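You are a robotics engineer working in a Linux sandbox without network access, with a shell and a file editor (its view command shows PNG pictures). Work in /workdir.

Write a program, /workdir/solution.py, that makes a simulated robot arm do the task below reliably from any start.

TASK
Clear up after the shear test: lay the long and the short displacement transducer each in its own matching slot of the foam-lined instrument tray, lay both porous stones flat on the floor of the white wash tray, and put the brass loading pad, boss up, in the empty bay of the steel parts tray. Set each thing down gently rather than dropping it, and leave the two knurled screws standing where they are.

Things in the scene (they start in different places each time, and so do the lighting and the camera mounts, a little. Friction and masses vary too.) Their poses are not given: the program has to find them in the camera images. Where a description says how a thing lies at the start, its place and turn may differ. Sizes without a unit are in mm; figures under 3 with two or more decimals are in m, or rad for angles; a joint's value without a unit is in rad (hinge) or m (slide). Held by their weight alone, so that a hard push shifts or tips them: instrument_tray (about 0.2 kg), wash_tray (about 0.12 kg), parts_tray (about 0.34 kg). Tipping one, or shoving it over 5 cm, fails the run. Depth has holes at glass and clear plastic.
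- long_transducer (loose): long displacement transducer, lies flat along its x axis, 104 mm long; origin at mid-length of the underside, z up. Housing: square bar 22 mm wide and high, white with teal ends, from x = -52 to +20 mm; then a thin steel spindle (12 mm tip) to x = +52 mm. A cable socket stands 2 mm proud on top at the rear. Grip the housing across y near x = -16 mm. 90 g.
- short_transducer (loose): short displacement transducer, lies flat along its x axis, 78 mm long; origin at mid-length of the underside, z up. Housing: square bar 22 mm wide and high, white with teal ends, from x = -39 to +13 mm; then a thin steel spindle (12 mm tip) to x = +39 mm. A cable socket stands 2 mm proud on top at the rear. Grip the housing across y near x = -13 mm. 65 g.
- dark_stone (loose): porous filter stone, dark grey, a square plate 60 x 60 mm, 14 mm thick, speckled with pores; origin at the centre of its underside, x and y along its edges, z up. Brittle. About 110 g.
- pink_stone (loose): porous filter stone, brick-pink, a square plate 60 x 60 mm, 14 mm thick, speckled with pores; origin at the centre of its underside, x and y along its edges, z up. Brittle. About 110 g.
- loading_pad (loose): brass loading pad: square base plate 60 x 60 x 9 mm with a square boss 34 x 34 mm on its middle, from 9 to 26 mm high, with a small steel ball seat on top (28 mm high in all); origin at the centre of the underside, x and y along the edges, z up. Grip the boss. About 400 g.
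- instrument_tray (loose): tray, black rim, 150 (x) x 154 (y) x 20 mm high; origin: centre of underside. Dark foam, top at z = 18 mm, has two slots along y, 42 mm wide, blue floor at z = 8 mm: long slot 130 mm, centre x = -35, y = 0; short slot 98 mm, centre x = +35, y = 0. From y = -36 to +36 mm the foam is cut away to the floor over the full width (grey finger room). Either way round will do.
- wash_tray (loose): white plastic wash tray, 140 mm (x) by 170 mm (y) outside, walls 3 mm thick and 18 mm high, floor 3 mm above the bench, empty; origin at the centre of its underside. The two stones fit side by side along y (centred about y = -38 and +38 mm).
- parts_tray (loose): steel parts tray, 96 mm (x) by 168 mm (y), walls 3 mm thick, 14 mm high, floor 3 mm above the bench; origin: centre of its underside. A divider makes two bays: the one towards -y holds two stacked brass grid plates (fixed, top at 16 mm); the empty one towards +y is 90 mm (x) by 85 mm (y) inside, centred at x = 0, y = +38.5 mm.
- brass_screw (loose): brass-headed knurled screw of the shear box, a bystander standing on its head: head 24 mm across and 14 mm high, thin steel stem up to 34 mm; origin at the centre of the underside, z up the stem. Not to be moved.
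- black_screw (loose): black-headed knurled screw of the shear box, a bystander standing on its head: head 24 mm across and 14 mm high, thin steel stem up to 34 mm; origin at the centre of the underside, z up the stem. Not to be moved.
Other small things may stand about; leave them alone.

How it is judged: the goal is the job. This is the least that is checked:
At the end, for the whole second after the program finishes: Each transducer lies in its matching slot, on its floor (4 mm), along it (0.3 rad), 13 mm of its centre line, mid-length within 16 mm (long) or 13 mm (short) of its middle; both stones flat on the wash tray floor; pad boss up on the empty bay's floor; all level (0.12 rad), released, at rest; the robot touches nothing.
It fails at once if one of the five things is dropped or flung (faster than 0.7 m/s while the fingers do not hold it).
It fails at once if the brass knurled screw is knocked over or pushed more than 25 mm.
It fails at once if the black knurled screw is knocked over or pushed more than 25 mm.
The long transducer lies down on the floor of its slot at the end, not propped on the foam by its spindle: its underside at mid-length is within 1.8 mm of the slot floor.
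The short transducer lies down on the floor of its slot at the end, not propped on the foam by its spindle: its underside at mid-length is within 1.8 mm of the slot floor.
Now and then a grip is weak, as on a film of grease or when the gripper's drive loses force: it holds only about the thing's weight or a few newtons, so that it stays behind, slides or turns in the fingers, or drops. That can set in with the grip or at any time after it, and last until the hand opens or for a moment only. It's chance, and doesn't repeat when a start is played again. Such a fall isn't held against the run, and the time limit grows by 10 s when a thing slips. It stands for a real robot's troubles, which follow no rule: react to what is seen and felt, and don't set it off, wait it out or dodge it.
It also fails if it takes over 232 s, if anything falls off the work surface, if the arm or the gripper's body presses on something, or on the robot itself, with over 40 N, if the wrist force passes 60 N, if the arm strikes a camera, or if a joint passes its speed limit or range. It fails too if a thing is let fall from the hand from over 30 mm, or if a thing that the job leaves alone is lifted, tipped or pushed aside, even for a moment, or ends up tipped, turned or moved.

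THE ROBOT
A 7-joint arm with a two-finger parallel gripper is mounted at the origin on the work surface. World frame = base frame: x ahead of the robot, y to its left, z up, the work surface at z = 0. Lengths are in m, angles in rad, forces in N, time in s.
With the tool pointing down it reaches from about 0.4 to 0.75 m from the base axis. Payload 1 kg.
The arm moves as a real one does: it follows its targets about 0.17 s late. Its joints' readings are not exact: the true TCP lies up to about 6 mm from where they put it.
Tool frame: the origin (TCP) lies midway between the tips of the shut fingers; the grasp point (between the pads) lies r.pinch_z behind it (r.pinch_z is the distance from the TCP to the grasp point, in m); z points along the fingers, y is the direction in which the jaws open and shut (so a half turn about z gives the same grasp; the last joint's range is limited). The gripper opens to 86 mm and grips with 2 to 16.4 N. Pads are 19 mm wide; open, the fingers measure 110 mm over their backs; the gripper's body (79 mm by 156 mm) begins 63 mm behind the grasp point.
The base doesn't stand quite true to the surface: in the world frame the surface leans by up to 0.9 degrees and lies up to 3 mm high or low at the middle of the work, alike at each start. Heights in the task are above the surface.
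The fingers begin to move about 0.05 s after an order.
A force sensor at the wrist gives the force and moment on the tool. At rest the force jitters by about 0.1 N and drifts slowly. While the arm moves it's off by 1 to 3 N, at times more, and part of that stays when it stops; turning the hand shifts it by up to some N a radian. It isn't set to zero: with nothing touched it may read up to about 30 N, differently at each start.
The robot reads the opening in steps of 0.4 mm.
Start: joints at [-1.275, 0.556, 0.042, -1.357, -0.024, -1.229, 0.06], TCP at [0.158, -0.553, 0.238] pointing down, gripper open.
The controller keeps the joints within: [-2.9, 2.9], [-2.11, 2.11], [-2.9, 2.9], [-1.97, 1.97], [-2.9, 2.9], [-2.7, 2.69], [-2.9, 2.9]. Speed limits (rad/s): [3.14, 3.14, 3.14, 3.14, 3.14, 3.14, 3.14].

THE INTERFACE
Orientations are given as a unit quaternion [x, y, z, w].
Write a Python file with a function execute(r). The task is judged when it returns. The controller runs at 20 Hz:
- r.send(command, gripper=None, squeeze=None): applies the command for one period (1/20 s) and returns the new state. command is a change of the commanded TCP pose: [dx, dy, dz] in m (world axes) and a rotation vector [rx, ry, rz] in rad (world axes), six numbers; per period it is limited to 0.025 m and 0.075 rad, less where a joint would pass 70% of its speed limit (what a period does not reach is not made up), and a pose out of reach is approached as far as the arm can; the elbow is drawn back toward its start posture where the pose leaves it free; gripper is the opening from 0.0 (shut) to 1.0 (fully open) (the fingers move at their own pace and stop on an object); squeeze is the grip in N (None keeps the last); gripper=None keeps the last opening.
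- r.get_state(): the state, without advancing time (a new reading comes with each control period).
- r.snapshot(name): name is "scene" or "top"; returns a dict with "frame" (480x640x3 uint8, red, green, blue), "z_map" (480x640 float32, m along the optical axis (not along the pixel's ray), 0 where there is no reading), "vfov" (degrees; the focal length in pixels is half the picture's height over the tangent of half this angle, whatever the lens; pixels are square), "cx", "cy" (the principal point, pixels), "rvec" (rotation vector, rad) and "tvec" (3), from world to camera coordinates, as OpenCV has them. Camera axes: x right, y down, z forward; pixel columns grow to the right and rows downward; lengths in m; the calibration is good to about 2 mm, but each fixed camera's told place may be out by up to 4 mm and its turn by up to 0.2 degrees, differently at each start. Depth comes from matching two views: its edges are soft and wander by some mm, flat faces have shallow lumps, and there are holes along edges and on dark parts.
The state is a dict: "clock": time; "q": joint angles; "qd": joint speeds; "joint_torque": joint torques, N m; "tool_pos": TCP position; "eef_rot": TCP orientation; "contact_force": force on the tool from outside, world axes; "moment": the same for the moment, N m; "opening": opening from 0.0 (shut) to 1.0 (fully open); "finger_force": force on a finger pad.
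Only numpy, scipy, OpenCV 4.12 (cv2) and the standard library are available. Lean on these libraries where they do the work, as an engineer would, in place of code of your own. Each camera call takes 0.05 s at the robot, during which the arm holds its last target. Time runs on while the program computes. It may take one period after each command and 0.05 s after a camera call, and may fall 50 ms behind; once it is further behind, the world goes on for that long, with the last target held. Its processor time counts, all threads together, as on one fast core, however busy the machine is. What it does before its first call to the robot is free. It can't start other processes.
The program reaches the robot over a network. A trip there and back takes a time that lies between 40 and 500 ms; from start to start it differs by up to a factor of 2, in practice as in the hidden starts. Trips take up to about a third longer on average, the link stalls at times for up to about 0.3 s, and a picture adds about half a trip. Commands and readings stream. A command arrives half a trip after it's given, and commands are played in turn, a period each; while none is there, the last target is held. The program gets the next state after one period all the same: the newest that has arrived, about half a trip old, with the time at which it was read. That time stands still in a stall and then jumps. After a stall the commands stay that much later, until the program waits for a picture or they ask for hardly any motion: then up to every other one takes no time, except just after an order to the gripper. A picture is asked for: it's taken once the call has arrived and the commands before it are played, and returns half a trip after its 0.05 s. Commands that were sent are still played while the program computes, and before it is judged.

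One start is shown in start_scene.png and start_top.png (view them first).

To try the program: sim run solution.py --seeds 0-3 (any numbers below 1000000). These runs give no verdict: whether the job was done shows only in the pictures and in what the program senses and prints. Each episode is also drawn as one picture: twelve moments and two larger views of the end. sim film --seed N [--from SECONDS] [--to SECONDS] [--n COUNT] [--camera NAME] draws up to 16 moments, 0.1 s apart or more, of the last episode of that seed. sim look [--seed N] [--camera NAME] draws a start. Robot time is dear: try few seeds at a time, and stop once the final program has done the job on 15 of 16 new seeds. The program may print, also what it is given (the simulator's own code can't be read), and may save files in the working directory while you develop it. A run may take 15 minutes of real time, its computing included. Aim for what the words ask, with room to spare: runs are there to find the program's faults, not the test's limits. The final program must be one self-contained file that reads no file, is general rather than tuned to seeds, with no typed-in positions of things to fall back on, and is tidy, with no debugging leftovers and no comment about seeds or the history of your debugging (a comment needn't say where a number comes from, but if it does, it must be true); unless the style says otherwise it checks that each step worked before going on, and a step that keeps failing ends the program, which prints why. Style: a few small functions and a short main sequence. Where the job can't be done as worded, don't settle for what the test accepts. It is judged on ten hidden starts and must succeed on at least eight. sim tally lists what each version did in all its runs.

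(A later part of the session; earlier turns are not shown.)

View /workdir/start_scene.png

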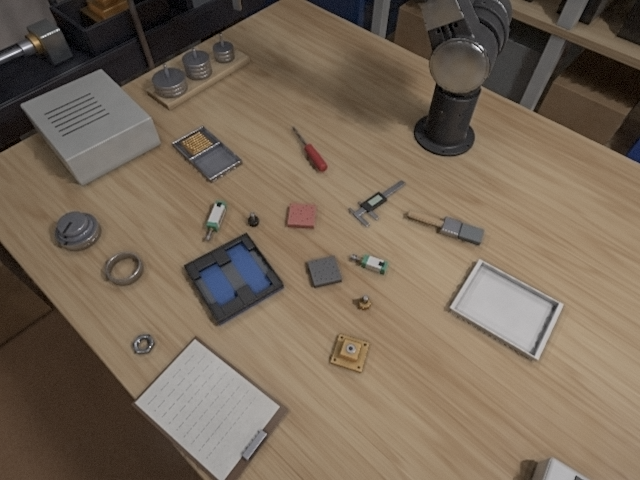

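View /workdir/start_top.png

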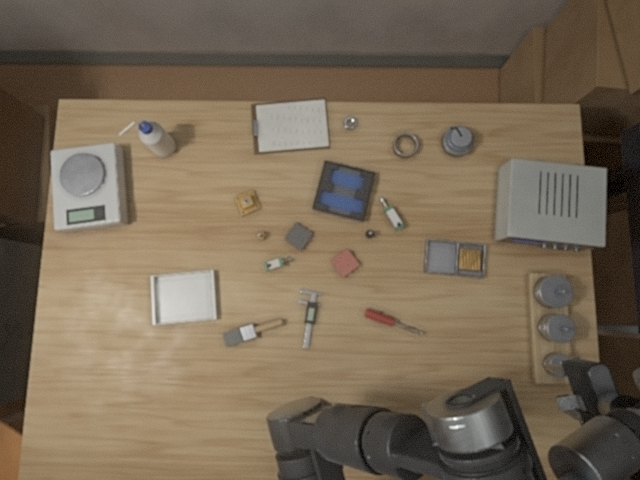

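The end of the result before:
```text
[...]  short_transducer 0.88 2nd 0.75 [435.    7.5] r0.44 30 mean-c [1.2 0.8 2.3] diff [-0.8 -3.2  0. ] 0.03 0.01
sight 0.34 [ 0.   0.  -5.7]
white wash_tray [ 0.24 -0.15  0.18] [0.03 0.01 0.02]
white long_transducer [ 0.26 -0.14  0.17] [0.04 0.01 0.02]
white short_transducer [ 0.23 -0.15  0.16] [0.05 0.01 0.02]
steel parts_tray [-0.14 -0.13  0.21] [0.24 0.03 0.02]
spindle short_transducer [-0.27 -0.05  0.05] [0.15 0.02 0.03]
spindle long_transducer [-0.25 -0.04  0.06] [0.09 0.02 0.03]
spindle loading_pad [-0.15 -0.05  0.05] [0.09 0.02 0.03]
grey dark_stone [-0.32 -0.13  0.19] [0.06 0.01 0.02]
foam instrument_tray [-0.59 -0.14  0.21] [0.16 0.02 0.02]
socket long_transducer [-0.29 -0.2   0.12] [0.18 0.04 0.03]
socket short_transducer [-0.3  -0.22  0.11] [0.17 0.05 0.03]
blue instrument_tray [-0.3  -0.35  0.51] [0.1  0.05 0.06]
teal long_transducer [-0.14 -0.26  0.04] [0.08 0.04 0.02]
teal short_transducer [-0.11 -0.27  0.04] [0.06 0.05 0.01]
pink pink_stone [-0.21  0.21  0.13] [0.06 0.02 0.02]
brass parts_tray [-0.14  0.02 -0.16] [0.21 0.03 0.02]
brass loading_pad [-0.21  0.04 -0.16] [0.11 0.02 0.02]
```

View /workdir/c0.png

View /workdir/c1.png

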